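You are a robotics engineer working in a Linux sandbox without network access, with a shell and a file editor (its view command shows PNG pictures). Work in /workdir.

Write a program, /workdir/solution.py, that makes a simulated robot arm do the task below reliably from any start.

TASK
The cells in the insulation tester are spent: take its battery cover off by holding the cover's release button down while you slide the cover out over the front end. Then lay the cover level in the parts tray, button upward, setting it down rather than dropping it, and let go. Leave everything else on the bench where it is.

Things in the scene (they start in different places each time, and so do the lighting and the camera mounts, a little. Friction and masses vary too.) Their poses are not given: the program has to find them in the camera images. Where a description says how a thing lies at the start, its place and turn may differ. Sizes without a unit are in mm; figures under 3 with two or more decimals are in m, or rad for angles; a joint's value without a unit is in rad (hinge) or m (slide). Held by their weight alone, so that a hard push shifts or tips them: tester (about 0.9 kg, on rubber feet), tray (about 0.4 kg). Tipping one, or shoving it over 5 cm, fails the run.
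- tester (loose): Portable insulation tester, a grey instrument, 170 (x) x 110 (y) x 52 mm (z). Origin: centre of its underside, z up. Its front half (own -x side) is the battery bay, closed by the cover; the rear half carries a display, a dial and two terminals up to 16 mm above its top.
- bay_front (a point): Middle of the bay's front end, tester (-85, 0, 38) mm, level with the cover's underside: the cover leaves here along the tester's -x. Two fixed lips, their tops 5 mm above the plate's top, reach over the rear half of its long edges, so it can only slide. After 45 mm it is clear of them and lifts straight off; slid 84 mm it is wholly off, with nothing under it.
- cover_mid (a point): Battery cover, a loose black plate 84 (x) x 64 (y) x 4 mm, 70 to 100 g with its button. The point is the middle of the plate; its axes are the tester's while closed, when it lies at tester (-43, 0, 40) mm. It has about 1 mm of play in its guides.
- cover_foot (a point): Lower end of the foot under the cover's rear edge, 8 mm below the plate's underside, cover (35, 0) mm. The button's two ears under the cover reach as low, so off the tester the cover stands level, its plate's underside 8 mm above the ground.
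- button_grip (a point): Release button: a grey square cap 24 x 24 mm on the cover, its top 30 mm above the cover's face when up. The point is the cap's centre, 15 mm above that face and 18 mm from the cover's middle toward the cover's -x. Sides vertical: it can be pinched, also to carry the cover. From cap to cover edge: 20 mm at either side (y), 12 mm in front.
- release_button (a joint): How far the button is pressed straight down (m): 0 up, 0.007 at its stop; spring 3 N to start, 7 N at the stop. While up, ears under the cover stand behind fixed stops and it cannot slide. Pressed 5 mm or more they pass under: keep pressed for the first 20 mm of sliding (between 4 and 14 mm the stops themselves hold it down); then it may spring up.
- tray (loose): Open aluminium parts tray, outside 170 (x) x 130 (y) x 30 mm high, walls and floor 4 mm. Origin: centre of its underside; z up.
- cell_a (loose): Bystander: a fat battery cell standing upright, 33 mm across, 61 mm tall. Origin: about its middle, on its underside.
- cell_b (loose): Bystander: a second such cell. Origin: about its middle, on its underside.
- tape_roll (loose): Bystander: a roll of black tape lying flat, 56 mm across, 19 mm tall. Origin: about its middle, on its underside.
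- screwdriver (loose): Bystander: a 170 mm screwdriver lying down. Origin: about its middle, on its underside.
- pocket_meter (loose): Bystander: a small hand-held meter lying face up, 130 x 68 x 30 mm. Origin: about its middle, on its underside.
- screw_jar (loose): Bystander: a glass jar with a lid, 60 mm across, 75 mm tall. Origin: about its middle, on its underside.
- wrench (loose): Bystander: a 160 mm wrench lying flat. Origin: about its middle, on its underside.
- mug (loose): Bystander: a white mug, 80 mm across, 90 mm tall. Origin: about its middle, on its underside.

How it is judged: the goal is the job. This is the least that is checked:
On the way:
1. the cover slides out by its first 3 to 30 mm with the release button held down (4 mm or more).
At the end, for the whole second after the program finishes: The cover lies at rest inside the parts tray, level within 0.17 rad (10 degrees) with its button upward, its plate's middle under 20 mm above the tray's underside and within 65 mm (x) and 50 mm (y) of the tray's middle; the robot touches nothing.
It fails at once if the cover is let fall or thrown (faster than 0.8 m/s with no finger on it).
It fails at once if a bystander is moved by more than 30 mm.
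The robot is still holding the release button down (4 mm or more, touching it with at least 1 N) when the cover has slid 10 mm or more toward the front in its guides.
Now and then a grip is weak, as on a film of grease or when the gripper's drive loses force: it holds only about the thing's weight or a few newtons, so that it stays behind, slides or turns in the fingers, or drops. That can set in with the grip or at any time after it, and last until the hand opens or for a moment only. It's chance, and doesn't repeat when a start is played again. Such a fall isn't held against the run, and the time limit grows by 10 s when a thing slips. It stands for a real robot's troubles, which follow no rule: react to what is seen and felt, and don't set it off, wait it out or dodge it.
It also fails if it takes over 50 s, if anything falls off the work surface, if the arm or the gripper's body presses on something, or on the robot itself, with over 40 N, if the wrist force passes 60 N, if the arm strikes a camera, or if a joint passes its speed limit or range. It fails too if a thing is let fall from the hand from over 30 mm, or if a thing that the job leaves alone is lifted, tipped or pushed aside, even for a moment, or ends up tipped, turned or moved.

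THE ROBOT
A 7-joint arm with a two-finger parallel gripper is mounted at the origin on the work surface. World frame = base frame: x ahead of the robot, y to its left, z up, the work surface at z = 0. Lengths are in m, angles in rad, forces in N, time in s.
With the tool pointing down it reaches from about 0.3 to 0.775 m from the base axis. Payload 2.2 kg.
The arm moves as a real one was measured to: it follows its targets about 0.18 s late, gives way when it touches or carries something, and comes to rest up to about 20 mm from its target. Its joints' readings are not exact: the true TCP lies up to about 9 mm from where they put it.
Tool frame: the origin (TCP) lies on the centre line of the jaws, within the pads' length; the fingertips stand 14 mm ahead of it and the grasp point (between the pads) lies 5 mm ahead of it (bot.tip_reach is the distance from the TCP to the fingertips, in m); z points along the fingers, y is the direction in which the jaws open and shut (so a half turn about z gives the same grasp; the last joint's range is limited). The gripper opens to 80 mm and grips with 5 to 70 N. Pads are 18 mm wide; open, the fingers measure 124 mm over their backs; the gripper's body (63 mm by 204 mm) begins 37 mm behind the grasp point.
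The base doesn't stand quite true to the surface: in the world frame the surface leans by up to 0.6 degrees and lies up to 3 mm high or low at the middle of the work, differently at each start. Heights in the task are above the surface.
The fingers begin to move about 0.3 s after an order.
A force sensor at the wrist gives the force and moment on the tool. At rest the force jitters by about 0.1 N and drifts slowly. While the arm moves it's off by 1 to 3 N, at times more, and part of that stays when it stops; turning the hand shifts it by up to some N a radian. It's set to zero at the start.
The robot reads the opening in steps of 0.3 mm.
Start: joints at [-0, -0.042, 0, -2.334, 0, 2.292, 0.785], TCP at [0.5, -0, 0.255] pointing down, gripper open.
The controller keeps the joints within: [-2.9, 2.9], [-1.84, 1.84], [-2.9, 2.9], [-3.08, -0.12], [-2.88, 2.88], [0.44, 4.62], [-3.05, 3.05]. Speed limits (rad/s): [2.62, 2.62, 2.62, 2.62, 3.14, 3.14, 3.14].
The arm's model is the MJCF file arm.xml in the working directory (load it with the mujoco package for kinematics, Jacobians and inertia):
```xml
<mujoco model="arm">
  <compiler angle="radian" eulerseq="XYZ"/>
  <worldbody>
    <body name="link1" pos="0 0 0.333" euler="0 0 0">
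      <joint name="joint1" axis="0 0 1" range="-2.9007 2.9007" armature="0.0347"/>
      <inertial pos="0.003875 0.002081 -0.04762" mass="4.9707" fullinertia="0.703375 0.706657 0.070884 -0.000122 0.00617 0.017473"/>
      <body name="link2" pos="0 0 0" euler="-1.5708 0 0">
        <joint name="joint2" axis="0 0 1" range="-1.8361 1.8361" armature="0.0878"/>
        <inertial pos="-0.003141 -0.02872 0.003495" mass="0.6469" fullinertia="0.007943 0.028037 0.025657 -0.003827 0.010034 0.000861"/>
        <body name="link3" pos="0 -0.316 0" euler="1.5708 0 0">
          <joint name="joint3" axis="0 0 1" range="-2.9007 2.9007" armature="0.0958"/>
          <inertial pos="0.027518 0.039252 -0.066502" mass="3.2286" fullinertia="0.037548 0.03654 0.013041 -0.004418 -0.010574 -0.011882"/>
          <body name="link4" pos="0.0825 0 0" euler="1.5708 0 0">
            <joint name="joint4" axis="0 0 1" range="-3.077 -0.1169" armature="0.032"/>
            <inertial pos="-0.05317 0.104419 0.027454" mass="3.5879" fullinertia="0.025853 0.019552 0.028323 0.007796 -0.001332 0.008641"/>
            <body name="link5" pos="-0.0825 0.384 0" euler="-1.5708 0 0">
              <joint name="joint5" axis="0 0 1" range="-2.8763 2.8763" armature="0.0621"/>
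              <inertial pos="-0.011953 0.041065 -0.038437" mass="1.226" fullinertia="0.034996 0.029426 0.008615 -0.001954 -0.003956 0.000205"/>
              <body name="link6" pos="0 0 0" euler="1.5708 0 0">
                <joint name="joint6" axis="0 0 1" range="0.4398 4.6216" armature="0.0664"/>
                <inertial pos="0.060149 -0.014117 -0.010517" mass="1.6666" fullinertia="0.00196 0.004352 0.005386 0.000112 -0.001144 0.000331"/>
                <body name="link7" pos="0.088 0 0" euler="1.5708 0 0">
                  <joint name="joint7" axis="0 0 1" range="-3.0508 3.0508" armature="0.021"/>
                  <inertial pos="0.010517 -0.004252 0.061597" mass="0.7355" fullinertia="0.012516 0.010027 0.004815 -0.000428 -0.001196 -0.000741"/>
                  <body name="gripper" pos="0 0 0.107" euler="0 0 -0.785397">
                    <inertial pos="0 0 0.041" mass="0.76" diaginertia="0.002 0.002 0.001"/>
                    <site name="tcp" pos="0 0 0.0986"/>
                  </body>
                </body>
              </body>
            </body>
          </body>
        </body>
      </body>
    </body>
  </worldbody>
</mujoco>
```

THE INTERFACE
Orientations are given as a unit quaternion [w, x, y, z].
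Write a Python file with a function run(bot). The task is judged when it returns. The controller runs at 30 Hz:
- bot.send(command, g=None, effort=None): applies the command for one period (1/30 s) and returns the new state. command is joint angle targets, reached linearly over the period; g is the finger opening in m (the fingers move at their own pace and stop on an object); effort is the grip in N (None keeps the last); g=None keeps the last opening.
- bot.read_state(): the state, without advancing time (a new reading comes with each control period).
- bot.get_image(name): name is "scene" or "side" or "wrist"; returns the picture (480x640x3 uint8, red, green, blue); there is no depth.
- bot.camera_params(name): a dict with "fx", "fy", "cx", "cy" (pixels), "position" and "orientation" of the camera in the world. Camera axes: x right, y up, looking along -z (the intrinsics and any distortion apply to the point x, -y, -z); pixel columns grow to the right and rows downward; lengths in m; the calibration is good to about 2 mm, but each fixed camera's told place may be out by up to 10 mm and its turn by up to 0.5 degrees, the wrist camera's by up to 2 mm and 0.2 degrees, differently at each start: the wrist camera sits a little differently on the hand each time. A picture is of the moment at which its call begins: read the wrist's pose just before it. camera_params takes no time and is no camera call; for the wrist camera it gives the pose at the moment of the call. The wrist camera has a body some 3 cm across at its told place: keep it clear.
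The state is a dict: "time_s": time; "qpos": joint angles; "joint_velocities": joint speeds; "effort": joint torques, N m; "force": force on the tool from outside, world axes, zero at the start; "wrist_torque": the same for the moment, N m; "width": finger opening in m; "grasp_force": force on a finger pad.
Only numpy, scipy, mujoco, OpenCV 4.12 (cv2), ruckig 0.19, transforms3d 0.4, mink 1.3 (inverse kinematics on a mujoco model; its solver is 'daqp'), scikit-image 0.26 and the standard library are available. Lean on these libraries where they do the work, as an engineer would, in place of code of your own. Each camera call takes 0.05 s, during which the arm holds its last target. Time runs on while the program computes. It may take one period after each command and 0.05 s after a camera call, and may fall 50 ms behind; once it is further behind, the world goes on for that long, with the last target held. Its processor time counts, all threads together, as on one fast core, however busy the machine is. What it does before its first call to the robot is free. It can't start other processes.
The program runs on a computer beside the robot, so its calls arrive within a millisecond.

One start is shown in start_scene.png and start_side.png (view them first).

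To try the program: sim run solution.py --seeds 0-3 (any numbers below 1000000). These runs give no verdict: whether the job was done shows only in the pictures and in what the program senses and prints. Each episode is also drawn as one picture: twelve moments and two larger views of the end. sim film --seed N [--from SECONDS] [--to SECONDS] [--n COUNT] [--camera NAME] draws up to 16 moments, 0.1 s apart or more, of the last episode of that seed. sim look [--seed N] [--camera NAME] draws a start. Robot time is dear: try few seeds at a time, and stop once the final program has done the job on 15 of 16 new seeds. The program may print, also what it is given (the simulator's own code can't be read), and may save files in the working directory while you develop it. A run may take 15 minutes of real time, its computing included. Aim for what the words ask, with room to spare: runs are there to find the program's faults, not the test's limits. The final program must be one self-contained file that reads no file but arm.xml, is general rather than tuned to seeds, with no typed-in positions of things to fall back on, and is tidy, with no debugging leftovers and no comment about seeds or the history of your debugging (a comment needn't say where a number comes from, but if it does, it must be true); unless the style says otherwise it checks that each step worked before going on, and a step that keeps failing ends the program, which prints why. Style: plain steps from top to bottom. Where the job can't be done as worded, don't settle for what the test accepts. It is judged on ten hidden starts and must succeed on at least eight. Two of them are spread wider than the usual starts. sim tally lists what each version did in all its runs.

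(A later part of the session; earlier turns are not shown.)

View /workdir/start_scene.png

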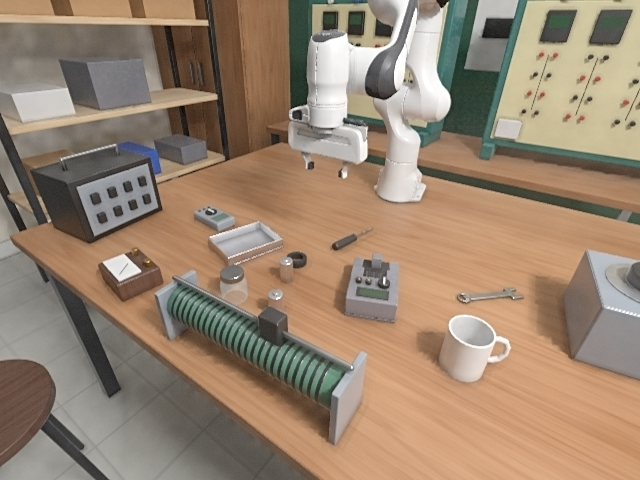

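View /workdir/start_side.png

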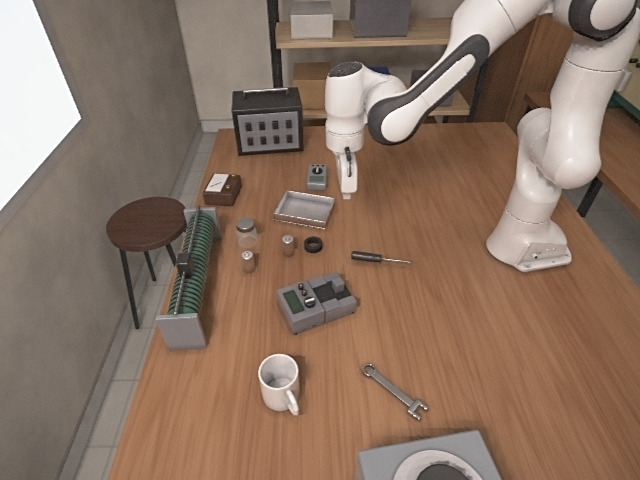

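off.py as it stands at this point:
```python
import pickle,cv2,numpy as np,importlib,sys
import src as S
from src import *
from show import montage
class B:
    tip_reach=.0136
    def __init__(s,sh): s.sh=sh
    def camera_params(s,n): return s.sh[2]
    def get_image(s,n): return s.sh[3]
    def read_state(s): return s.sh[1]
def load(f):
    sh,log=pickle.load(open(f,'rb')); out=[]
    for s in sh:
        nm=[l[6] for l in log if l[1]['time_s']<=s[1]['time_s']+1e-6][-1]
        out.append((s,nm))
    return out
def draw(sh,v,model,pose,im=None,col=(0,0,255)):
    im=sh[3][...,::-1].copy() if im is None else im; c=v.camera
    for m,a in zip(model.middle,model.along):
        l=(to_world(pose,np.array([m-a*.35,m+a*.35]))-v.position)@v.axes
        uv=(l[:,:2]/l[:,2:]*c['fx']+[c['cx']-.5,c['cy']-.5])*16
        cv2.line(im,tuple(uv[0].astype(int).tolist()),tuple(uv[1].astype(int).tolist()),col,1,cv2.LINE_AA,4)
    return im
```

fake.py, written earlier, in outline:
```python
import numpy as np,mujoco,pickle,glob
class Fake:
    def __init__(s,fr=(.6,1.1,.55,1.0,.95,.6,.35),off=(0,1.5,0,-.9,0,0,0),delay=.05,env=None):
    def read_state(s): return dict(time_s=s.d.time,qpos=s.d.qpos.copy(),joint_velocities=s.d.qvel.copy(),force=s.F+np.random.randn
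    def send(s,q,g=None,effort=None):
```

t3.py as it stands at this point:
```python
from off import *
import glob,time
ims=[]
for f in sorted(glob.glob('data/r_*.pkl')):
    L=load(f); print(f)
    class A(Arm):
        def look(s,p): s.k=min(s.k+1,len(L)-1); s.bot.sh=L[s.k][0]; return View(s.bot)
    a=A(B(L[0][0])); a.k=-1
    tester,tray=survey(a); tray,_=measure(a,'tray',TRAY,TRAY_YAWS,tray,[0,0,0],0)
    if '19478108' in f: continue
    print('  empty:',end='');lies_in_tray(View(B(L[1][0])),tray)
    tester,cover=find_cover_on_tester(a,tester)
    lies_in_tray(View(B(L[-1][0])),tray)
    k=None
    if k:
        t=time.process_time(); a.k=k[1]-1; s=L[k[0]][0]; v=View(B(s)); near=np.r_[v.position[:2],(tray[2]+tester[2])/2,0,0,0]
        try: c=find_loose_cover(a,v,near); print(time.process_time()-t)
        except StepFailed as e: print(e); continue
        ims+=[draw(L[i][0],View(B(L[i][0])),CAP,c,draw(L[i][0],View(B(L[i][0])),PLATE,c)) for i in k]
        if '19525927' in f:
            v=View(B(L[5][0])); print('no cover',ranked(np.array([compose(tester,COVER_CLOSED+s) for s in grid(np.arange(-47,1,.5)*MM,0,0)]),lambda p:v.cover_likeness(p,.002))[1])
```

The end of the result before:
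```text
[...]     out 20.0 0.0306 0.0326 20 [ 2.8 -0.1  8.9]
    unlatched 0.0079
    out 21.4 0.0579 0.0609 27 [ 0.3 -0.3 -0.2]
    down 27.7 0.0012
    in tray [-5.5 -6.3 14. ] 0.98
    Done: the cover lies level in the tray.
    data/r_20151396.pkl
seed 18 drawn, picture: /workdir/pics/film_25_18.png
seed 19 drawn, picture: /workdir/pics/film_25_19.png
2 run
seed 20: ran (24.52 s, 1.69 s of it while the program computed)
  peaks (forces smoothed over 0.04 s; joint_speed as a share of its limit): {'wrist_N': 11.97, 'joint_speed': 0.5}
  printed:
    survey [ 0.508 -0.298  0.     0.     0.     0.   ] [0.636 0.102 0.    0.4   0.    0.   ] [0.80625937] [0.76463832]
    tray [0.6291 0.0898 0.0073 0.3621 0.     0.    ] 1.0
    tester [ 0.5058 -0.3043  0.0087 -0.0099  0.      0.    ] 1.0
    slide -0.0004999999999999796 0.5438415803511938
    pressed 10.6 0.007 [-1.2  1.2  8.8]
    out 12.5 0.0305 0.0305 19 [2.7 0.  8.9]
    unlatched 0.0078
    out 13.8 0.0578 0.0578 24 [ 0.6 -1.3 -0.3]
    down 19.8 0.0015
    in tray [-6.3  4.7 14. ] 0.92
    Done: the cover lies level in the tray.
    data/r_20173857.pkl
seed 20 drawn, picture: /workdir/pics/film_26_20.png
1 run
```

```bash
cd /workdir; cat > t5.py <<'E'
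from off import *
import glob
from fake import Fake
np.set_printoptions(precision=3,suppress=True,linewidth=200)
seen=set()
for f in sorted(glob.glob('data/r_*.pkl')):
    v=View(B(load(f)[0][0])); P=grid(np.arange(0.3,0.8,.008),np.arange(-.45,.45,.008),0); o=[]
    for M,Yw,r in ((TESTER,TESTER_YAWS,.007),(TRAY,TRAY_YAWS,.009)):
        a=search(v,M,P,Yw,r); 
        far=np.abs(wrap((Yw-a[3])*(2 if M is TRAY else 1)))>1
        c=search(v,M,P,Yw[far],r)
        P=P[np.linalg.norm(P-a[:3],axis=1)>.11]; b=search(v,M,P,Yw,r)
        o+=list(v.contrast(M,np.array([a,b,c]),r))
    print(np.round(o,2))
for x,y,yaw in ((.76,.2,.6),(.72,-.33,.7),(.42,.38,-.8),(.42,-.38,.8),(.42,0,0),(.70,.36,-.7)):
    a=Arm(Fake(delay=.09)); T=np.array([x,y,0,yaw,0,0]); e=[]
    a.move(np.array([.48,0,.54,0,-.36,0]))
    for g in (compose(T,[-.07,0,.22],pitch=-.3),compose(T,[-.045,0,.19],pitch=-.1),compose(T,[-.061,0,.07]),compose(T,[-.118,0,.07]),compose(T,[-.118,0,.15])):
        a.move(g); a.settle(.001); e.append(np.abs(a.pose-a.target)[:3].max()*1e3)
    a.target[3]=0;a.wait(1); g=carry(a,T); a.settle(.001); e.append(np.abs(a.pose-a.target)[:3].max()*1e3); q=a.state['qpos']
    a.move(g);a.settle(.001); e.append(np.abs(a.pose-a.target)[:3].max()*1e3)
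    a.move(compose(level(a.target,0),[-.05,0,.26],pitch=-.3));a.settle(.001); e.append(np.abs(a.pose-a.target)[:3].max()*1e3)
    print(x,y,yaw,np.round(e,1),q,a.state['qpos'])
E
python t5.py
```

```bash
cd /workdir; grep -v '#DBG' src.py
```

```text
[1.   0.39 0.35 0.99 0.41 0.49]
[0.97 0.41 0.35 0.9  0.26 0.55]
[0.97 0.41 0.33 0.93 0.28 0.51]
[0.93 0.39 0.33 0.95 0.5  0.5 ]
[0.99 0.4  0.34 0.82 0.46 0.48]
[0.9  0.38 0.34 0.84 0.36 0.53]
[0.88 0.39 0.33 0.94 0.23 0.47]
[0.84 0.38 0.34 0.83 0.28 0.47]
[0.86 0.4  0.32 0.99 0.34 0.48]
[0.98 0.41 0.36 0.78 0.36 0.5 ]
[0.98 0.41 0.34 0.9  0.42 0.48]
[0.89 0.41 0.33 0.98 0.32 0.48]
[0.98 0.33 0.33 0.72 0.31 0.49]
[1.   0.46 0.35 0.96 0.31 0.46]
[0.92 0.4  0.32 0.9  0.42 0.48]
[0.83 0.41 0.34 0.79 0.55 0.55]
[1.   0.46 0.35 0.96 0.31 0.46]
[0.98 0.33 0.33 0.72 0.31 0.49]
[0.95 0.41 0.32 0.74 0.34 0.54]
[0.92 0.4  0.32 0.9  0.42 0.48]
[1.   0.39 0.33 0.96 0.56 0.56]
[0.95 0.37 0.34 0.83 0.41 0.54]
[0.88 0.39 0.32 0.68 0.25 0.5 ]
[0.81 0.41 0.35 0.76 0.42 0.47]
0.76 0.2 0.6 [0.6 1.  0.9 1.  1.  0.7 1.  0.8] [ 0.268  0.845  0.002 -1.262 -0.008  2.108  2.03 ] [ 0.394  0.627 -0.001 -1.378 -0.328  2.047  2.293]
0.72 -0.33 0.7 [0.7 0.9 1.  0.9 1.  1.6 0.9 1. ] [-0.457  0.896  0.001 -1.17  -0.007  2.067  1.207] [-0.409  0.464  0.    -1.695 -0.192  2.416  1.372]
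0.42 0.38 -0.8 [1.4 1.  1.5 0.8 0.9 1.8 0.9 1.1] [ 0.748  0.268  0.001 -2.233  0.     2.502  0.764] [ 0.75  -0.148  0.001 -2.549  0.012  2.698  0.756]
0.42 -0.38 0.8 [1.  0.9 1.  0.8 0.8 1.9 0.9 1.1] [-0.748  0.268 -0.001 -2.233 -0.001  2.502  0.808] [-0.75  -0.147 -0.001 -2.549 -0.012  2.698  0.814]
0.42 0 0 [0.5 0.7 1.7 0.8 2.6 1.  1.  0.9] [ 0.037 -0.052  0.008 -2.698 -0.001  2.647  2.4  ] [ 0.254 -0.255  0.01  -2.547 -0.352  2.182  2.837]
0.7 0.36 -0.7 [0.7 0.9 1.  0.9 1.  1.6 0.9 1. ] [ 0.504  0.878 -0.    -1.203  0.006  2.08   0.412] [ 0.46   0.445  0.    -1.726  0.181  2.438  0.253]
```

```text
"""Take the battery cover off the insulation tester and lay it in the parts tray.

Things are found by fitting edge models to wrist-camera pictures.  The cover is
pinched by its button, pressed, slid out, lifted and set down, and every step is
checked by force, finger opening or camera.

A pose is an array (x, y, z, yaw, pitch, roll) in the world frame.
"""
from collections import deque

import cv2
import mink
import mujoco
import numpy as np
import ruckig
from scipy.optimize import least_squares
from scipy.spatial.transform import Rotation

DT = 1 / 30
MM = 1e-3
X, Y, Z, YAW, PITCH, ROLL = range(6)

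COVER_CLOSED = np.array([-43, 0, 40]) * MM   # plate's middle in the tester's frame
CAP_TOP = np.array([-18, 0, 32]) * MM        # in the cover's frame
COVER_STANDING = 10 * MM                     # plate's middle above what it stands on
COVER_UNDERSIDE = np.array([[-42, -32, -2], [-42, 32, -2], [42, -32, -2], [42, 32, -2],
                            [35, 0, -10], [-18, 0, -10]]) * MM
TRAY_FLOOR = 4 * MM
CAP_WIDTH = 24 * MM
BUTTON_TRAVEL = 7 * MM

PINCH_DEPTH = 16 * MM                        # fingertips below the cap's top
OPENING = 46 * MM
GRIP = 45.0
PRESS = 9.0
PRESSED_SLIDE = 32 * MM
CLEAR_SLIDE = 48 * MM
FULL_SLIDE = 57 * MM
CARRY_HEIGHT = 150 * MM                      # of the TCP above the bench
TRIES = 5


class StepFailed(Exception):
    """A step did not have the effect it should have had."""


# ---------------------------------------------------------------- geometry

def wrap(angle):
    return (angle + np.pi) % (2 * np.pi) - np.pi


def rotation(pose):
    return Rotation.from_euler("ZYX", pose[..., YAW:]).as_matrix()


def to_world(pose, points):
    return points @ np.swapaxes(rotation(pose), -1, -2) + (
        pose[:3] if pose.ndim == 1 else pose[:, None, :3])


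def to_local(pose, points):
    return (points - pose[:3]) @ rotation(pose)


def compose(frame, point, yaw=0.0, pitch=0.0):
    """The world pose of a point and a turn given in another pose's frame."""
    turn = Rotation.from_euler("ZYX", frame[YAW:]) * Rotation.from_euler("ZY", [yaw, pitch])
    return np.r_[to_world(frame, np.asarray(point, float)), turn.as_euler("ZYX")]


def level(pose, z=None):
    """The pose without its tilt, at another height if one is given."""
    return np.array([pose[X], pose[Y], pose[Z] if z is None else z, pose[YAW], 0.0, 0.0])


def wrist_turn(pose):
    """About how far from the middle of its range the last joint is at this hand pose."""
    return wrap(pose[YAW] - np.arctan2(pose[Y], pose[X]) - np.pi / 4)


def unwound(pose):
    """The hand pose with the yaw, of those a whole turn apart, that the last joint can reach."""
    return np.r_[pose[:3], np.arctan2(pose[Y], pose[X]) + np.pi / 4 + wrist_turn(pose), pose[PITCH:]]


def grid(*axes):
    """All combinations of the axes' values, one to a row."""
    return np.stack(np.meshgrid(*axes, indexing="ij"), axis=-1).reshape(-1, len(axes)).astype(float)


def combine(places, turns):
    """A pose for each turn at each place."""
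    return np.c_[np.repeat(places, len(turns), axis=0), np.tile(turns, (len(places), 1))]


# ---------------------------------------------------------------- vision

WOOD, GREEN, LIGHT, GREY = range(4)   # the features: wood-coloured, green, not black, light grey


class Model:
    """Level edges in mm, as (feature, z, corners): the feature is higher on their left."""

    def __init__(self, lines, piece=12):
        pieces = []
        for feature, z, corners in lines:
            corners = np.array([(x, y, z) for x, y in corners], float)
            for a, b in zip(corners, corners[1:]):
                cuts = np.linspace(a, b, max(1, round(np.linalg.norm(b - a) / piece)) + 1) * MM
                pieces += [(feature, (p + q) / 2, q - p) for p, q in zip(cuts, cuts[1:])]
        self.feature, self.middle, self.along = map(np.array, zip(*pieces))
        self.left = np.cross([0, 0, 1], self.along)
        self.left /= np.linalg.norm(self.left, axis=1, keepdims=True)


def box(x0, x1, half_y):
    """Corners of a rectangle, with its inside on the left."""
    return [(x0, -half_y), (x1, -half_y), (x1, half_y), (x0, half_y), (x0, -half_y)]


def both_sides(feature, z, corners):
    return [(feature, z, corners), (feature, z, [(x, -y) for x, y in corners[::-1]])]


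TESTER = Model([(GREEN, 54, box(50, 73, 30))]                          # display
               + both_sides(WOOD, 52, [(0, 55), (85, 55), (85, 0)])    # rear half
               + both_sides(WOOD, 47, [(-43, 55), (0, 55)])            # lips, outside
               + both_sides(LIGHT, 47, [(-43, 27), (-3, 27)])            # lips, inside
               + both_sides(WOOD, 42, [(-85, 33), (-85, 55), (-43, 55)])
               + both_sides(LIGHT, 42, [(-85, 33), (-45, 33)]))
TRAY = Model([(WOOD, 30, box(-85, 85, 65)[::-1]), (GREY, 30, box(-85, 85, 65))], piece=20)
PLATE = Model([(LIGHT, 2, box(-41.5, 41.5, 31.5)[::-1])], piece=14)
CAP = Model([(GREY, 32, box(-30, -6, 12))], piece=8)
CAP_FOOT = Model([(GREY, 2, box(-30, -6, 12))], piece=12)
PLATE_FACE = np.r_[grid([12, 34], [-20, 0, 20], 2), grid([-30, -10], [-25, 25], 2)] * MM


class View:
    """One wrist-camera picture, as feature maps that can be sampled at world points."""

    def __init__(self, bot):
        self.camera = bot.camera_params("wrist")
        image = cv2.GaussianBlur(bot.get_image("wrist").astype(np.float32), (0, 0), 0.8) + 8
        self.position = np.asarray(self.camera["position"])
        turn = Rotation.from_quat(np.roll(self.camera["orientation"], -1))
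        self.axes = turn.as_matrix() * [1, -1, -1]
        red, green, blue = cv2.split(image)
        exposure = np.median(green[::8, ::8])
        warmth = np.log(red / blue)
        wood = np.clip(warmth / 0.18, 0, 2)
        self.maps = [wood,
                     np.clip(np.log(green / np.maximum(red, blue)) / 0.12, 0, 1),
                     np.maximum(red / (0.35 * exposure), 4 * wood - 4),
                     blue / (0.3 * exposure)]
        beside_gap = np.abs(np.arange(image.shape[1]) - 295) > 3300 * bot.read_state()["width"] / 2
        for values in self.maps:
            values[365:, beside_gap] = np.nan        # the fingers

    def sample(self, feature, points):
        """The feature at these points; NaN outside the picture and behind the fingers."""
        local = ((points - self.position) @ self.axes).astype(np.float32)
        local = local.reshape(len(points), -1, 3)
        c = self.camera
        u = local[..., 0] / local[..., 2] * np.float32(c["fx"]) + np.float32(c["cx"] - 0.5)
        v = local[..., 1] / local[..., 2] * np.float32(c["fy"]) + np.float32(c["cy"] - 0.5)
        values = cv2.remap(self.maps[feature], u, v, cv2.INTER_LINEAR, borderValue=np.nan)
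        return values.reshape(points.shape[:-1])

    def contrast(self, model, poses, reach):
        """For each pose, the mean step (-1 to 1) of the features across the model's edges."""
        total = np.zeros(len(poses))
        for feature in np.unique(model.feature):
            own = model.feature == feature
            left, right = (self.sample(feature, to_world(poses, model.middle[own] + d * model.left[own]))
                           for d in (reach, -reach))
            total += np.nansum(np.clip(left - right, -1, 1), axis=1)
        return total / len(model.feature)

    def cover_likeness(self, poses, reach):
        """For each pose, how much (0 to about 1) the picture shows a black plate with a light cap there."""
        face = self.sample(LIGHT, to_world(poses, PLATE_FACE))
        top = self.sample(LIGHT, to_world(poses, CAP_TOP[None]))
        black = np.clip(np.minimum(3.3 - face, 4 * (1 - face / top)), 0, 1)
        plate, cap, foot = (self.contrast(model, poses, reach) for model in (PLATE, CAP, CAP_FOOT))
        return (0.45 * plate + 0.4 * cap + 0.25 * foot) * np.nan_to_num(black).mean(axis=1)

    def edges(self, model, pose, reach):
        """World points of the strongest step near each piece of edge, and the steps' sizes."""
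        offsets = np.linspace(-1, 1, 25) * reach
        points = (model.middle[:, None, None]
                  + offsets[:, None, None] * model.left[:, None, None]
                  + np.linspace(-0.35, 0.35, 5)[:, None] * model.along[:, None, None])
        half = 2.5 * np.linalg.norm(pose[:3] - self.position) / self.camera["fx"]
        step = np.zeros(points.shape[:2])
        for feature in np.unique(model.feature):
            own = model.feature == feature
            shift = half * model.left[own, None, None]
            left, right = (self.sample(feature, to_world(pose, points[own] + d)) for d in (shift, -shift))
            step[own] = np.nan_to_num((left - right).mean(axis=2))
        size = step.max(axis=1)
        weight = np.maximum(step - 0.8 * size[:, None], 0) + 1e-9
        offset = weight @ offsets / weight.sum(axis=1)
        return to_world(pose, model.middle + offset[:, None] * model.left), size

    def fit(self, model, pose, free, reaches=(8, 4, 2)):
        """Refine the free parts of a pose; also return the share of edges that agree with it."""
        pose, free = pose.copy(), list(free)
        for reach in reaches:
            points, size = self.edges(model, pose, reach * MM)
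            seen = size > 0.25
            start = pose[free]

            def misses(values):
                pose[free] = values
                eye, rays = to_local(pose, self.position), (points - self.position) @ rotation(pose)
                hits = eye + rays * ((model.middle[:, 2] - eye[2]) / rays[:, 2])[:, None]
                across = np.sum((hits - model.middle) * model.left, axis=1)
                return np.r_[across[seen] / MM, 30 * (values - start)]

            result = least_squares(misses, start, loss="cauchy", f_scale=reach / 4, max_nfev=15)
            agree = np.abs(misses(result.x)[:-len(free)]) < 1.5
        return pose, agree.sum() / len(seen)


def ranked(poses, score):
    """The poses, best first, and the best score."""
    scores = np.concatenate([score(batch) for batch in np.array_split(poses, len(poses) // 2000 + 1)])
    return poses[np.argsort(-scores)], scores.max()


def search(view, model, places, yaws, reach):
    """The model's best level pose among the places that don't show bare bench."""
    places = places[view.sample(WOOD, places + [0, 0, 40 * MM]) < 1]
    if len(places) == 0:
        raise StepFailed("there is only bare bench in view")
    return ranked(combine(places, grid(yaws, 0, 0)), lambda p: view.contrast(model, p, reach))[0][0]


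def resting(covers, ground):
    """The cover poses, moved up or down where needed to rest on the ground or on something low."""
    gap = to_world(covers, COVER_UNDERSIDE)[..., Z].min(axis=1) - ground
    return covers + np.outer(np.clip(gap, -5 * MM, 22 * MM) - gap, np.eye(6)[Z])


def match_cover(views, guesses, spread, ground):
    """Improve the best guesses of the cover's pose by ever smaller random changes; return pose and score."""
    def likeness(reach):
        return lambda poses: np.mean([view.cover_likeness(poses, reach) for view in views], axis=0)

    random = np.random.default_rng(0)
    covers, score = ranked(resting(guesses, ground), likeness(4.5 * MM))
    for scale in np.geomspace(1, 0.06, 16):
        parents = covers[:40]
        children = parents.repeat(30, axis=0) + scale * spread * random.normal(size=(30 * len(parents), 6))
        covers, score = ranked(np.r_[parents, resting(children, ground)], likeness((2.4 + 1.6 * scale) * MM))
    return covers[0], score


# ---------------------------------------------------------------- arm

class Arm:
    """Cartesian control of the hand.  A hand pose without tilt points the fingers straight down.

    Each axis of the hand either tracks the target or, where `push` gives a force for it, yields
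    until that force acts on the hand.
    """

    DOWN = np.diag([1.0, -1.0, -1.0])
    FREE = (None, None, None)

    def __init__(self, bot):
        model = mujoco.MjModel.from_xml_path("arm.xml")
        self.bot = bot
        self.state = bot.read_state()
        self.sensed = mink.Configuration(model, self.state["qpos"])
        self.ordered = mink.Configuration(model, self.state["qpos"])
        self.hand_task = mink.FrameTask("tcp", "site", position_cost=1.0, orientation_cost=0.5)
        self.posture_task = mink.PostureTask(model, cost=[1e-3, 1e-3, 2e-2, 1e-3, 1e-3, 1e-3, 1e-3])
        self.posture_task.set_target(self.state["qpos"])
        self.limits = [mink.ConfigurationLimit(model, min_distance_from_limits=0.05),
                       mink.VelocityLimit(model, {f"joint{i}": 1.8 for i in range(1, 8)})]
        self.forces = deque(maxlen=3)
        self.force_zero = np.zeros(3)
        self.sense()
        self.target = self.pose.copy()
        self.history = deque([self.target.copy()] * 11, maxlen=11)
        self.trim = np.zeros(6)
        self.offset = np.zeros(6)
        self.push = self.FREE

    def sense(self):
        self.sensed.update(self.state["qpos"])
        tcp = self.sensed.get_transform_frame_to_world("tcp", "site")
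        self.turn = tcp.rotation().as_matrix() @ self.DOWN
        self.pose = unwound(np.r_[tcp.translation(), Rotation.from_matrix(self.turn).as_euler("ZYX")])
        self.forces.append(self.state["force"])

    @property
    def force(self):
        """Force on the hand since the last taring, along the target's axes (z up the fingers)."""
        return (np.mean(self.forces, axis=0) - self.force_zero) @ rotation(self.target)

    def tare(self):
        self.force_zero = np.mean(self.forces, axis=0)

    def step(self, **fingers):
        """One control period: order the target plus an offset that makes up for sag and friction."""
        past = np.array(self.history)
        due = past[:7].mean(axis=0)                  # where the lagging arm should be by now
        axes = rotation(due)
        tracked = np.array([push is None for push in self.push])
        error = np.r_[axes @ ((due[:3] - self.pose[:3]) @ axes * tracked),
                      Rotation.from_matrix(axes @ self.turn.T).as_rotvec()]
        speed = np.abs((past[-1] - past[0]) * [1, 1, 1, 0.3, 0.3, 0.3]).max() / (len(past) * DT)
        self.trim += 3.2 * DT * error / (1 + (speed / 0.03) ** 2)
        excess = np.array([0.0 if push is None else f - push for f, push in zip(self.force, self.push)])
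        self.trim[:3] += DT * axes @ np.clip(5e-3 * excess, -0.03, 0.03)
        self.trim = np.clip(self.trim, *np.outer([-1, 1], [0.035] * 3 + [0.06] * 3))
        self.offset = self.trim + 0.7 * error

        turn = Rotation.from_rotvec(self.offset[3:]).as_matrix() @ rotation(self.target) @ self.DOWN
        self.hand_task.set_target(mink.SE3.from_rotation_and_translation(
            mink.SO3.from_matrix(turn), self.target[:3] + self.offset[:3]))
        for _ in range(2):
            rates = mink.solve_ik(self.ordered, [self.hand_task, self.posture_task], DT / 2,
                                  "daqp", damping=1e-4, limits=self.limits)
            self.ordered.integrate_inplace(rates, DT / 2)
        self.state = self.bot.send(self.ordered.q, **fingers)
        self.history.append(self.target.copy())
        self.sense()

    def restart(self, push=FREE):
        """Aim at the hand's present place, without a jump in the order, and set the forces to yield to."""
        self.trim[:3] = self.target[:3] + self.offset[:3] - self.pose[:3]
        self.offset[:3] = self.trim[:3]
        self.target[:3] = self.pose[:3]
        self.history.extend([self.target.copy()] * len(self.history))
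        self.push = push

    def halt(self):
        """Abandon a move: stay where the hand is and take the load off it."""
        self.target = self.pose.copy()
        self.trim[:3] = self.offset[:3] = 0.0
        self.restart()

    def wait(self, seconds, check=None, **fingers):
        for _ in range(round(seconds / DT)):
            self.step(**fingers)
            if check:
                check()

    def move(self, goal, speed=0.4, accel=1.0, check=None):
        """Go to a pose in a straight line, calling check() every period."""
        plan = ruckig.InputParameter(6)
        plan.current_position, plan.target_position = self.target, unwound(goal)
        plan.max_velocity = [speed] * 3 + [1.1] * 3
        plan.max_acceleration = [accel] * 3 + [3.0] * 3
        plan.max_jerk = [6 * accel] * 3 + [18.0] * 3
        plan.synchronization = ruckig.Synchronization.Phase
        path = ruckig.Trajectory(6)
        ruckig.Ruckig(6).calculate(plan, path)
        for t in np.arange(DT, path.duration + DT, DT):
            self.target = np.array(path.at_time(min(t, path.duration))[0])
            self.wait(DT, check)

    def settle(self, tolerance, check=None):
        """Wait, but not for long, until the hand rests at its target."""
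        self.wait(0.2, check)
        for _ in range(round(1.2 / DT)):
            error = np.abs(self.pose - self.target)
            if (error[:3].max() < tolerance and error[3:].max() < 8 * tolerance
                    and np.abs(self.state["joint_velocities"]).max() < 0.04):
                return
            self.wait(DT, check)

    def look(self, pose):
        self.move(pose)
        self.settle(8 * MM)
        return View(self.bot)


# ---------------------------------------------------------------- finding things

TESTER_YAWS = np.arange(-2.0, 2.05, 0.1)
TRAY_YAWS = np.arange(-1.5, 1.65, 0.1)
ALL_YAWS = np.arange(-np.pi, np.pi, 0.13)


def survey(arm):
    """Rough poses of the tester and the tray, from high above with the camera facing down."""
    view = arm.look(np.array([0.48, 0.0, 0.54, 0.0, -0.36, 0.0]))
    places = grid(np.arange(0.3, 0.8, 8 * MM), np.arange(-0.45, 0.45, 8 * MM), 0)
    tester = search(view, TESTER, places, TESTER_YAWS, 7 * MM)
    places = places[np.linalg.norm(places - tester[:3], axis=1) > 0.11]
    tray = search(view, TRAY, places, TRAY_YAWS, 9 * MM)
    return tester, tray


def measure(arm, name, model, yaws, pose, viewpoint, pitch):
    """Refine a thing's pose from a viewpoint in its frame; return the pose and the picture."""
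    for _ in range(3):
        view = arm.look(compose(pose, viewpoint, pitch=pitch))
        span = np.arange(-48, 49, 4) * MM
        pose = search(view, model, grid(pose[X] + span, pose[Y] + span, 0), yaws, 6 * MM)
        pose, share = view.fit(model, pose, (X, Y, Z, YAW))
        if share > 0.55 and abs(pose[Z]) < 25 * MM:
            return pose, view
    raise StepFailed(f"the {name} could not be recognised")


def slid_out(tester, cover):
    return COVER_CLOSED[X] - to_local(tester, cover[:3])[X]


def in_guides(tester, cover):
    along, across, up = to_local(tester, cover[:3]) - COVER_CLOSED
    return -CLEAR_SLIDE < along < 6 * MM and abs(across) < 5 * MM and abs(up) < 6 * MM


def find_cover_on_tester(arm, tester):
    """The tester's pose, and the cover's if it is in the guides (else None)."""
    tester, view = measure(arm, "tester", TESTER, TESTER_YAWS, tester, [-0.045, 0, 0.19], -0.1)
    slides = grid(np.arange(-47, 1, 0.5) * MM, 0, 0)
    covers, score = ranked(np.array([compose(tester, COVER_CLOSED + s) for s in slides]),
                           lambda p: view.cover_likeness(p, 2 * MM))
    return tester, covers[0] if score > 0.38 else None


def lies_in_tray(view, tray):
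    """Whether the picture shows the cover standing on the tray's floor, button up."""
    places = to_world(tray, grid(np.arange(-51, 52, 3), np.arange(-30, 31, 3), 0) * MM
                      + [0, 0, TRAY_FLOOR + COVER_STANDING])
    guesses = combine(black_places(view, places), grid(ALL_YAWS, 0, 0))
    cover, score = match_cover([view], guesses, np.array([2 * MM, 2 * MM, 0, 0.05, 0, 0]), tray[Z])
    corners = to_local(tray, to_world(cover, COVER_UNDERSIDE))
    return score > 0.45 and (np.abs(corners[:, :2]) < np.array([84, 64]) * MM).all()


def black_places(view, places):
    """The places where the picture is black, or else the darkest fifty."""
    light = np.nan_to_num(view.sample(LIGHT, places), nan=9)
    return places[light <= max(2.8, np.sort(light)[50])]


def find_loose_cover(arm, view, near):
    """The cover's pose, level or leaning, wherever it has come to lie near a place on the bench."""
    span = np.arange(-0.2, 0.2, 6 * MM)
    places = black_places(view, grid(near[X] + span, near[Y] + span, near[Z] + np.array([15, 38]) * MM))
    leans = [(0, 0), (0.45, 0), (-0.45, 0), (0, 0.45), (0, -0.45)]
    turns = np.array([(yaw, *lean) for yaw in ALL_YAWS[::2] for lean in leans])
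    spread = np.array([4 * MM, 4 * MM, 8 * MM, 0.08, 0.18, 0.12])
    cover, score = match_cover([view], combine(places, turns), spread, near[Z])
    if score > 0.3:
        below = level(cover, near[Z])
        views = [view] + [arm.look(compose(below, [-0.07, side, 0.16], pitch=-0.35)) for side in (-0.05, 0.05)]
        guesses = cover + grid([-8 * MM, 0, 8 * MM], 0, np.arange(-30, 31, 10) * MM, 0,
                               np.arange(-0.6, 0.61, 0.2), [-0.2, 0, 0.2])
        cover, score = match_cover(views, guesses, spread, near[Z])
    if score < 0.42:
        raise StepFailed("the cover is nowhere to be seen with its button up")
    return cover


def grasp_point(arm):
    """Where the TCP is in the cover's frame when it pinches the button."""
    return CAP_TOP + [0, 0, arm.bot.tip_reach - PINCH_DEPTH]


def drawn_out(arm, tester):
    """How far the hand has drawn the cover out, if the cover has kept its place in the fingers."""
    return slid_out(tester, arm.pose) + grasp_point(arm)[X]


def seen_out(arm, tester):
    """How far the held cover is really out: behind its plain plate the shiny cells come into view."""
    slides = drawn_out(arm, tester) - np.arange(-8, 24) * MM
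    rear_edge = grid(42 * MM - slides, np.arange(-22, 23) * MM, 2 * MM) + COVER_CLOSED
    rows = np.log(View(arm.bot).sample(LIGHT, to_world(tester, rear_edge))).reshape(len(slides), -1)
    striped = np.abs(rows[:, 3:] - rows[:, :-3]).mean(axis=1) > 0.16
    return slides[striped.argmax()] if striped.any() else 0.0


# ---------------------------------------------------------------- handling the cover

def check_grip(arm):
    if abs(arm.state["width"] - CAP_WIDTH) > 6 * MM:
        raise StepFailed("the button is not between the fingers")


def pinch(arm, cover):
    """Come down over the button and close the fingers on its sides."""
    def check():
        if np.linalg.norm(arm.force) > 6:
            raise StepFailed("the hand met something on the way to the button")

    grasp = compose(cover, grasp_point(arm))
    grasp[PITCH:] = np.clip(grasp[PITCH:], [-0.6, -0.15], [0.25, 0.15])   # keeps hand and camera off the bench
    arm.step(g=OPENING, effort=GRIP)
    arm.move(compose(grasp, [0, 0, PINCH_DEPTH + 12 * MM]), accel=0.6)
    arm.settle(3 * MM)
    arm.tare()
    arm.move(grasp, speed=0.06, accel=0.3, check=check)
    arm.settle(1.2 * MM, check)
    arm.tare()
    arm.restart(push=(0, 0, 0))
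    arm.wait(0.8, g=0.0)
    check_grip(arm)


def slide(arm, tester, distance, speed, check):
    """Draw the hand along the guides by a distance."""
    way = -distance * rotation(tester)[:, X]
    goal = drawn_out(arm, tester) + distance
    arm.move(arm.target + np.r_[way, 0, 0, 0], speed=speed, accel=0.2, check=check)
    for _ in range(round(1.5 / DT)):
        if drawn_out(arm, tester) > goal - 1.5 * MM:
            return
        arm.wait(DT, check)


def unlatch(arm, tester):
    """Press the button to its stop and keep it there while the cover slides past the catch."""
    top = arm.pose[Z]

    def check():
        check_grip(arm)
        if top - arm.pose[Z] > BUTTON_TRAVEL + 3.5 * MM:
            raise StepFailed("the fingers slid down the button")
        if arm.force[X] > 10:
            raise StepFailed("the cover does not slide")

    arm.restart(push=(0, 0, PRESS))
    for _ in range(round(4 / DT)):
        arm.wait(DT, check)
        if arm.force[Z] > PRESS - 0.7:
            break
    else:
        raise StepFailed("the button does not reach its stop")
    arm.restart(push=(None, 0, PRESS))
    slide(arm, tester, max(PRESSED_SLIDE - drawn_out(arm, tester), 3 * MM), 0.03, check)
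    if seen_out(arm, tester) < max(drawn_out(arm, tester) - 6 * MM, 22 * MM):
        raise StepFailed("the cover stayed behind")


def slide_clear(arm, tester):
    """Let the button up and draw the cover out from under the lips."""
    def check():
        check_grip(arm)
        if arm.force[X] > 10:
            raise StepFailed("the cover jams in its guides")

    arm.restart(push=(None, 0, 0))
    arm.wait(0.3, check)
    out = drawn_out(arm, tester)
    for _ in range(2):
        slide(arm, tester, FULL_SLIDE - out, 0.04, check)
        out = seen_out(arm, tester)
        if out > CLEAR_SLIDE:
            return
        if out < PRESSED_SLIDE:
            break
    raise StepFailed("the cover did not come clear of the lips")


def lift(arm, bench):
    def check():
        check_grip(arm)
        if arm.force[Z] < -6.5:
            raise StepFailed("the cover is caught")

    arm.restart()
    arm.move(level(arm.target, bench + CARRY_HEIGHT), speed=0.15, accel=0.4, check=check)


def carry(arm, tray):
    """Bring the cover over the tray, crosswise, so that the hand's long body stays over the tray too."""
    outward = np.sign(tray[:2] @ rotation(tray)[:2, X])
    shift = -outward * np.clip(np.hypot(tray[X], tray[Y]) - 0.70, 10 * MM, 30 * MM)   # spares the arm's reach
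    rests = [compose(tray, [shift, 0, TRAY_FLOOR + COVER_STANDING], yaw) for yaw in (-np.pi / 2, np.pi / 2)]
    goals = [unwound(compose(rest, grasp_point(arm))) for rest in rests]
    goal = min(goals, key=lambda g: (abs(wrist_turn(g)) > 2.5, abs(g[YAW] - arm.target[YAW])))
    arm.move(level(goal, arm.target[Z]), speed=0.3, accel=0.6, check=lambda: check_grip(arm))
    return goal


def set_down(arm, goal):
    """Lower the cover until the tray's floor carries it."""
    def check():
        check_grip(arm)

    arm.move(level(goal, goal[Z] + 40 * MM), speed=0.15, accel=0.4, check=check)
    arm.settle(3 * MM, check)
    arm.tare()
    while arm.force[Z] < 2.5 or arm.pose[Z] > goal[Z] + 5 * MM:
        if arm.force[Z] > 2.5:
            arm.step(effort=6.0)       # touching early: slacken the grip so that the cover can right itself
        if arm.force[Z] > 8 or arm.pose[Z] < goal[Z] - 10 * MM:
            break
        arm.target[Z] -= 0.03 * DT
        arm.wait(DT, check)


def let_go(arm):
    """Unload the hand, open it and draw it back along the fingers."""
    arm.halt()
    arm.wait(0.7, g=OPENING)
    arm.move(compose(arm.target, [0, 0, 0.05]), speed=0.2)


def remove_cover(arm):
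    tester, tray = survey(arm)
    tray, _ = measure(arm, "tray", TRAY, TRAY_YAWS, tray, [-0.07, 0, 0.22], -0.3)
    tester, cover = find_cover_on_tester(arm, tester)
    if cover is None:
        raise StepFailed("the cover is not on the tester")
    bench = (tester[Z] + tray[Z]) / 2

    latched = True
    for _ in range(TRIES):
        try:
            pinch(arm, cover)
            if in_guides(tester, cover):
                if latched:
                    unlatch(arm, tester)
                    latched = False
                slide_clear(arm, tester)
            lift(arm, bench)
            set_down(arm, carry(arm, tray))
        except StepFailed as failure:
            print(f"{arm.state['time_s']:.1f} s: {failure}; letting go to look again")
        at_bay = np.linalg.norm(to_local(tester, arm.pose[:3]) - [-0.09, 0, 0.07]) < 0.04
        let_go(arm)

        cover = None
        if at_bay:
            tester, cover = find_cover_on_tester(arm, tester)
        if cover is None:
            near = level(arm.target, bench)
            view = arm.look(compose(near, [-0.05, 0, 0.26], pitch=-0.3))
            if lies_in_tray(view, tray):
                return
            cover = find_loose_cover(arm, view, near)
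    raise StepFailed(f"the cover is still not in the tray after {TRIES} tries")


def run(bot):
    try:
        remove_cover(Arm(bot))
        print("Done: the cover lies level in the tray.")
    except StepFailed as failure:
        print(f"Stopped: {failure}.")
```

```bash
cd /workdir; python - <<'E'
exec(open('ed.py').read())
cut("COVER_CLOSED =","\n\nclass StepFailed",'''COVER_CLOSED = np.array([-43, 0, 40]) * MM   # plate's middle in the tester's frame
CAP_TOP = np.array([-18, 0, 32]) * MM        # in the cover's frame
COVER_UNDERSIDE = np.array([[-42, -32, -2], [-42, 32, -2], [42, -32, -2], [42, 32, -2],   # corners
                            [35, 0, -10], [-18, 0, -10]]) * MM                            # foot, ears
COVER_IN_TRAY = 14 * MM                      # plate's middle above the tray's underside
CAP_WIDTH = 24 * MM
BUTTON_TRAVEL = 7 * MM

PINCH_DEPTH = 16 * MM                        # fingertips below the cap's top
OPENING = 46 * MM
GRIP, SLACK_GRIP = 45.0, 6.0                 # N
PRESS = 9.0                                  # N on the button, enough to hold it at its stop
MAX_PULL = 10.0                              # N along the guides
PRESSED_SLIDE = 33 * MM                      # the button is held down for this much of the slide
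CLEAR_SLIDE = 48 * MM                        # from here on the cover may be lifted
FULL_SLIDE = 57 * MM
CARRY_HEIGHT = 150 * MM                      # of the TCP above the bench
TRIES = 5
''')
s=s.replace("TRAY_FLOOR + COVER_STANDING","COVER_IN_TRAY").replace("arm.force[X] > 10:","arm.force[X] > MAX_PULL:")
rep("(-3, 27)])            # lips, inside","(-3, 27)])          # lips, inside")
rep("+ both_sides(WOOD, 42, [(-85, 33), (-85, 55), (-43, 55)])","+ both_sides(WOOD, 42, [(-85, 33), (-85, 55), (-43, 55)])   # bay's walls, outside")
rep("(-45, 33)]))\n","(-45, 33)]))        # bay's walls, inside\n")
rep('''        warmth = np.log(red / blue)
        wood = np.clip(warmth / 0.18, 0, 2)
''','''        wood = np.clip(np.log(red / blue) / 0.18, 0, 2)
''')
rep("                     np.maximum(red / (0.35 * exposure), 4 * wood - 4),","                     np.maximum(red / (0.35 * exposure), 4 * wood - 4),   # shaded wood is not black")
rep("> 3300 * bot.read_state()[\"width\"] / 2","> 1650 * bot.read_state()[\"width\"]")
rep("        for values in self.maps:\n            values[365:, beside_gap] = np.nan        # the fingers","        for values in self.maps:\n            values[365:, beside_gap] = np.nan   # where the fingers are in the picture")
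cut("    def fit(","\n\ndef ranked",'''    def fit(self, model, pose):
        """Refine a level pose; also return the share of the edges that agree with it."""
        for reach in (8, 4, 2):
            points, size = self.edges(model, pose, reach * MM)
            seen = size > 0.25

            def misses(change):
                trial = pose + np.r_[change, 0, 0]
                eye, rays = to_local(trial, self.position), (points - self.position) @ rotation(trial)
                hits = eye + rays * ((model.middle[:, Z] - eye[Z]) / rays[:, Z])[:, None]
                return np.sum((hits - model.middle) * model.left, axis=1)[seen] / MM

            change = least_squares(lambda c: np.r_[misses(c), 30 * c], np.zeros(4),
                                   loss="cauchy", f_scale=reach / 4, max_nfev=25).x
            share = np.sum(np.abs(misses(change)) < 1.5) / len(seen)
            pose = pose + np.r_[change, 0, 0]
        return pose, share
''')
rep("view.fit(model, pose, (X, Y, Z, YAW))","view.fit(model, pose)")
cut("def search(","def resting",'''def search(view, model, places, yaws, reach):
    """The level pose at which the model's edges show best, with no bare bench between them."""
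    def score(poses):
        solid = view.sample(WOOD, to_world(poses, model.middle[::3] * [0.7, 0.7, 1])) < 1
        return view.contrast(model, poses, reach) * solid.mean(axis=1) ** 2

    places = places[view.sample(WOOD, places + [0, 0, 40 * MM]) < 1]
    if len(places) == 0:
        raise StepFailed("there is only bare bench in view")
    print("search", ranked(combine(places, grid(yaws, 0, 0)), score)[1].round(2), end=" ") if VERBOSE else 0 #DBG
    return ranked(combine(places, grid(yaws, 0, 0)), score)[0][0]


''')
rep("DT = 1 / 30\n","DT = 1 / 30\nVERBOSE = 0 #DBG\n")
rep("np.array([84, 64]) * MM","np.array([80, 60]) * MM")
# black_places before its first use
i=s.index("def black_places"); j=s.index("def find_loose_cover"); blk=s[i:j]; s=s[:i]+s[j:]
rep("def lies_in_tray",blk+"def lies_in_tray")
rep('''    places = to_world(tray, grid(np.arange(-51, 52, 3), np.arange(-30, 31, 3), 0) * MM
                      + [0, 0, COVER_IN_TRAY])''','''    places = to_world(tray, grid(np.arange(-51, 52, 3) * MM, np.arange(-30, 31, 3) * MM, COVER_IN_TRAY))''')
rep("    if score > 0.3:\n","    if score > 0.3:   # two closer looks from either side settle its height and lean\n")
cut("def lift(","def carry",'''def lift(arm, bench):
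    """Raise the cover to carrying height and level it."""
    start = arm.pose[Z]

    def check():
        check_grip(arm)
        if arm.force[Z] < -6.5 and arm.pose[Z] < start + 15 * MM:
            raise StepFailed("the cover is caught")

    arm.restart()
    arm.move(level(arm.target, bench + CARRY_HEIGHT), speed=0.15, accel=0.4, check=check)


''')
rep('''    """Bring the cover over the tray, crosswise, so that the hand's long body stays over the tray too."""''','''    """Bring the cover over the tray and return the hand pose that sets it down.

    The cover goes in crosswise, which keeps the hand's long body away from things beside the tray.
    """''')
cut("def set_down(","def let_go",'''def lower(arm, height, force):
    """Go down slowly until the hand is at a height or feels a force."""
    for _ in range(round(3 / DT)):
        if arm.pose[Z] < height or arm.force[Z] > force:
            return
        arm.target[Z] -= 0.03 * DT
        arm.step()
        check_grip(arm)


def set_down(arm, goal):
    """Lower the cover until the tray's floor carries it."""
    arm.move(level(goal, goal[Z] + 40 * MM), speed=0.15, accel=0.4, check=lambda: check_grip(arm))
    arm.settle(3 * MM)
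    arm.tare()
    lower(arm, goal[Z] - 12 * MM, 2.5)
    print("down %.1f" % arm.state["time_s"], round(arm.pose[Z] - goal[Z], 4), arm.force.round(1)) #DBG
    if arm.pose[Z] > goal[Z] + 6 * MM:   # an early touch: it hangs askew, so let it right itself
        arm.restart()
        arm.wait(0.4, effort=SLACK_GRIP)
        lower(arm, goal[Z] + 2 * MM, 8.0)
        print("down %.1f" % arm.state["time_s"], round(arm.pose[Z] - goal[Z], 4), arm.force.round(1)) #DBG


''')
rep("def remove_cover(arm):\n","# ---------------------------------------------------------------- the job\n\ndef remove_cover(arm):\n    # Find the tray, the tester and its cover.\n")
rep("    for _ in range(TRIES):\n        try:\n","    for _ in range(TRIES):\n        # Take the cover from where it is to the tray.\n        try:\n")
rep("        cover = None\n        if at_bay","        # See where it is now.\n        cover = None\n        if at_bay")
rep("        self.trim = np.zeros(6)\n        self.offset = np.zeros(6)\n","        self.trim = np.zeros(6)     # integral part of the offset\n        self.offset = np.zeros(6)   # ordered pose minus target\n")
save()
E
sed -i 's/^for x,y,yaw in .*/for x,y,yaw in ():/; s/^seen=set()/S.VERBOSE=1/; s/print(np.round(o,2))/print()/' t5.py; python t5.py | sed 's/search//g'; python t3.py | grep -e ^tray -e ^tester | head -12
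```

```text
 1.0  0.24  0.39  0.99  0.44  0.09 
 0.97  0.27  0.41  0.9  0.37  0.06 
 0.97  0.26  0.41  0.93  0.47  0.06 
 0.93  0.23  0.39  0.95  0.43  0.13 
 0.99  0.24  0.4  0.82  0.41  0.1 
 0.9  0.3  0.38  0.84  0.53  0.08 
 0.88  0.25  0.39  0.94  0.43  0.07 
 0.84  0.31  0.38  0.83  0.46  0.14 
 0.86  0.29  0.4  0.99  0.45  0.09 
 0.98  0.26  0.41  0.78  0.42  0.1 
 0.98  0.31  0.41  0.9  0.42  0.09 
 0.89  0.26  0.41  0.98  0.4  0.07 
 0.98  0.33  0.33  0.72  0.49  0.15 
 1.0  0.32  0.46  0.96  0.41  0.07 
 0.92  0.24  0.4  0.9  0.41  0.09 
 0.83  0.29  0.41  0.79  0.47  0.26 
 1.0  0.32  0.46  0.96  0.41  0.07 
 0.98  0.33  0.33  0.72  0.49  0.15 
 0.95  0.28  0.41  0.74  0.53  0.09 
 0.92  0.24  0.4  0.9  0.41  0.09 
 1.0  0.33  0.39  0.96  0.47  0.26 
 0.95  0.29  0.37  0.83  0.54  0.14 
 0.88  0.26  0.39  0.68  0.43  0.05 
 0.81  0.27  0.41  0.76  0.4  0.13 
tray [ 0.6395 -0.1031  0.0077  0.1556  0.      0.    ] 1.0
tester [ 0.53    0.1422  0.0087 -0.4135  0.      0.    ] 1.0
tray [ 0.5266  0.3266  0.0054 -0.0939  0.      0.    ] 1.0
tester [ 0.5365 -0.1398  0.0061  0.3294  0.      0.    ] 0.97
tray [ 0.5902 -0.1407  0.0076 -0.2878  0.      0.    ] 1.0
tester [ 0.6087  0.1707  0.0066 -0.3615  0.      0.    ] 1.0
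tray [ 0.6564 -0.1221  0.0045 -0.3844  0.      0.    ] 1.0
tester [ 0.6867  0.1547  0.006  -0.3561  0.      0.    ] 0.97
tray [ 0.6093  0.1565  0.0049 -0.2956  0.      0.    ] 1.0
tester [ 0.5438 -0.1225  0.0036  0.0373  0.      0.    ] 0.97
tray [ 0.6287  0.3316  0.0068 -0.3859  0.      0.    ] 1.0
tester [ 0.6738 -0.2498  0.0022 -0.2     0.      0.    ] 1.0
```

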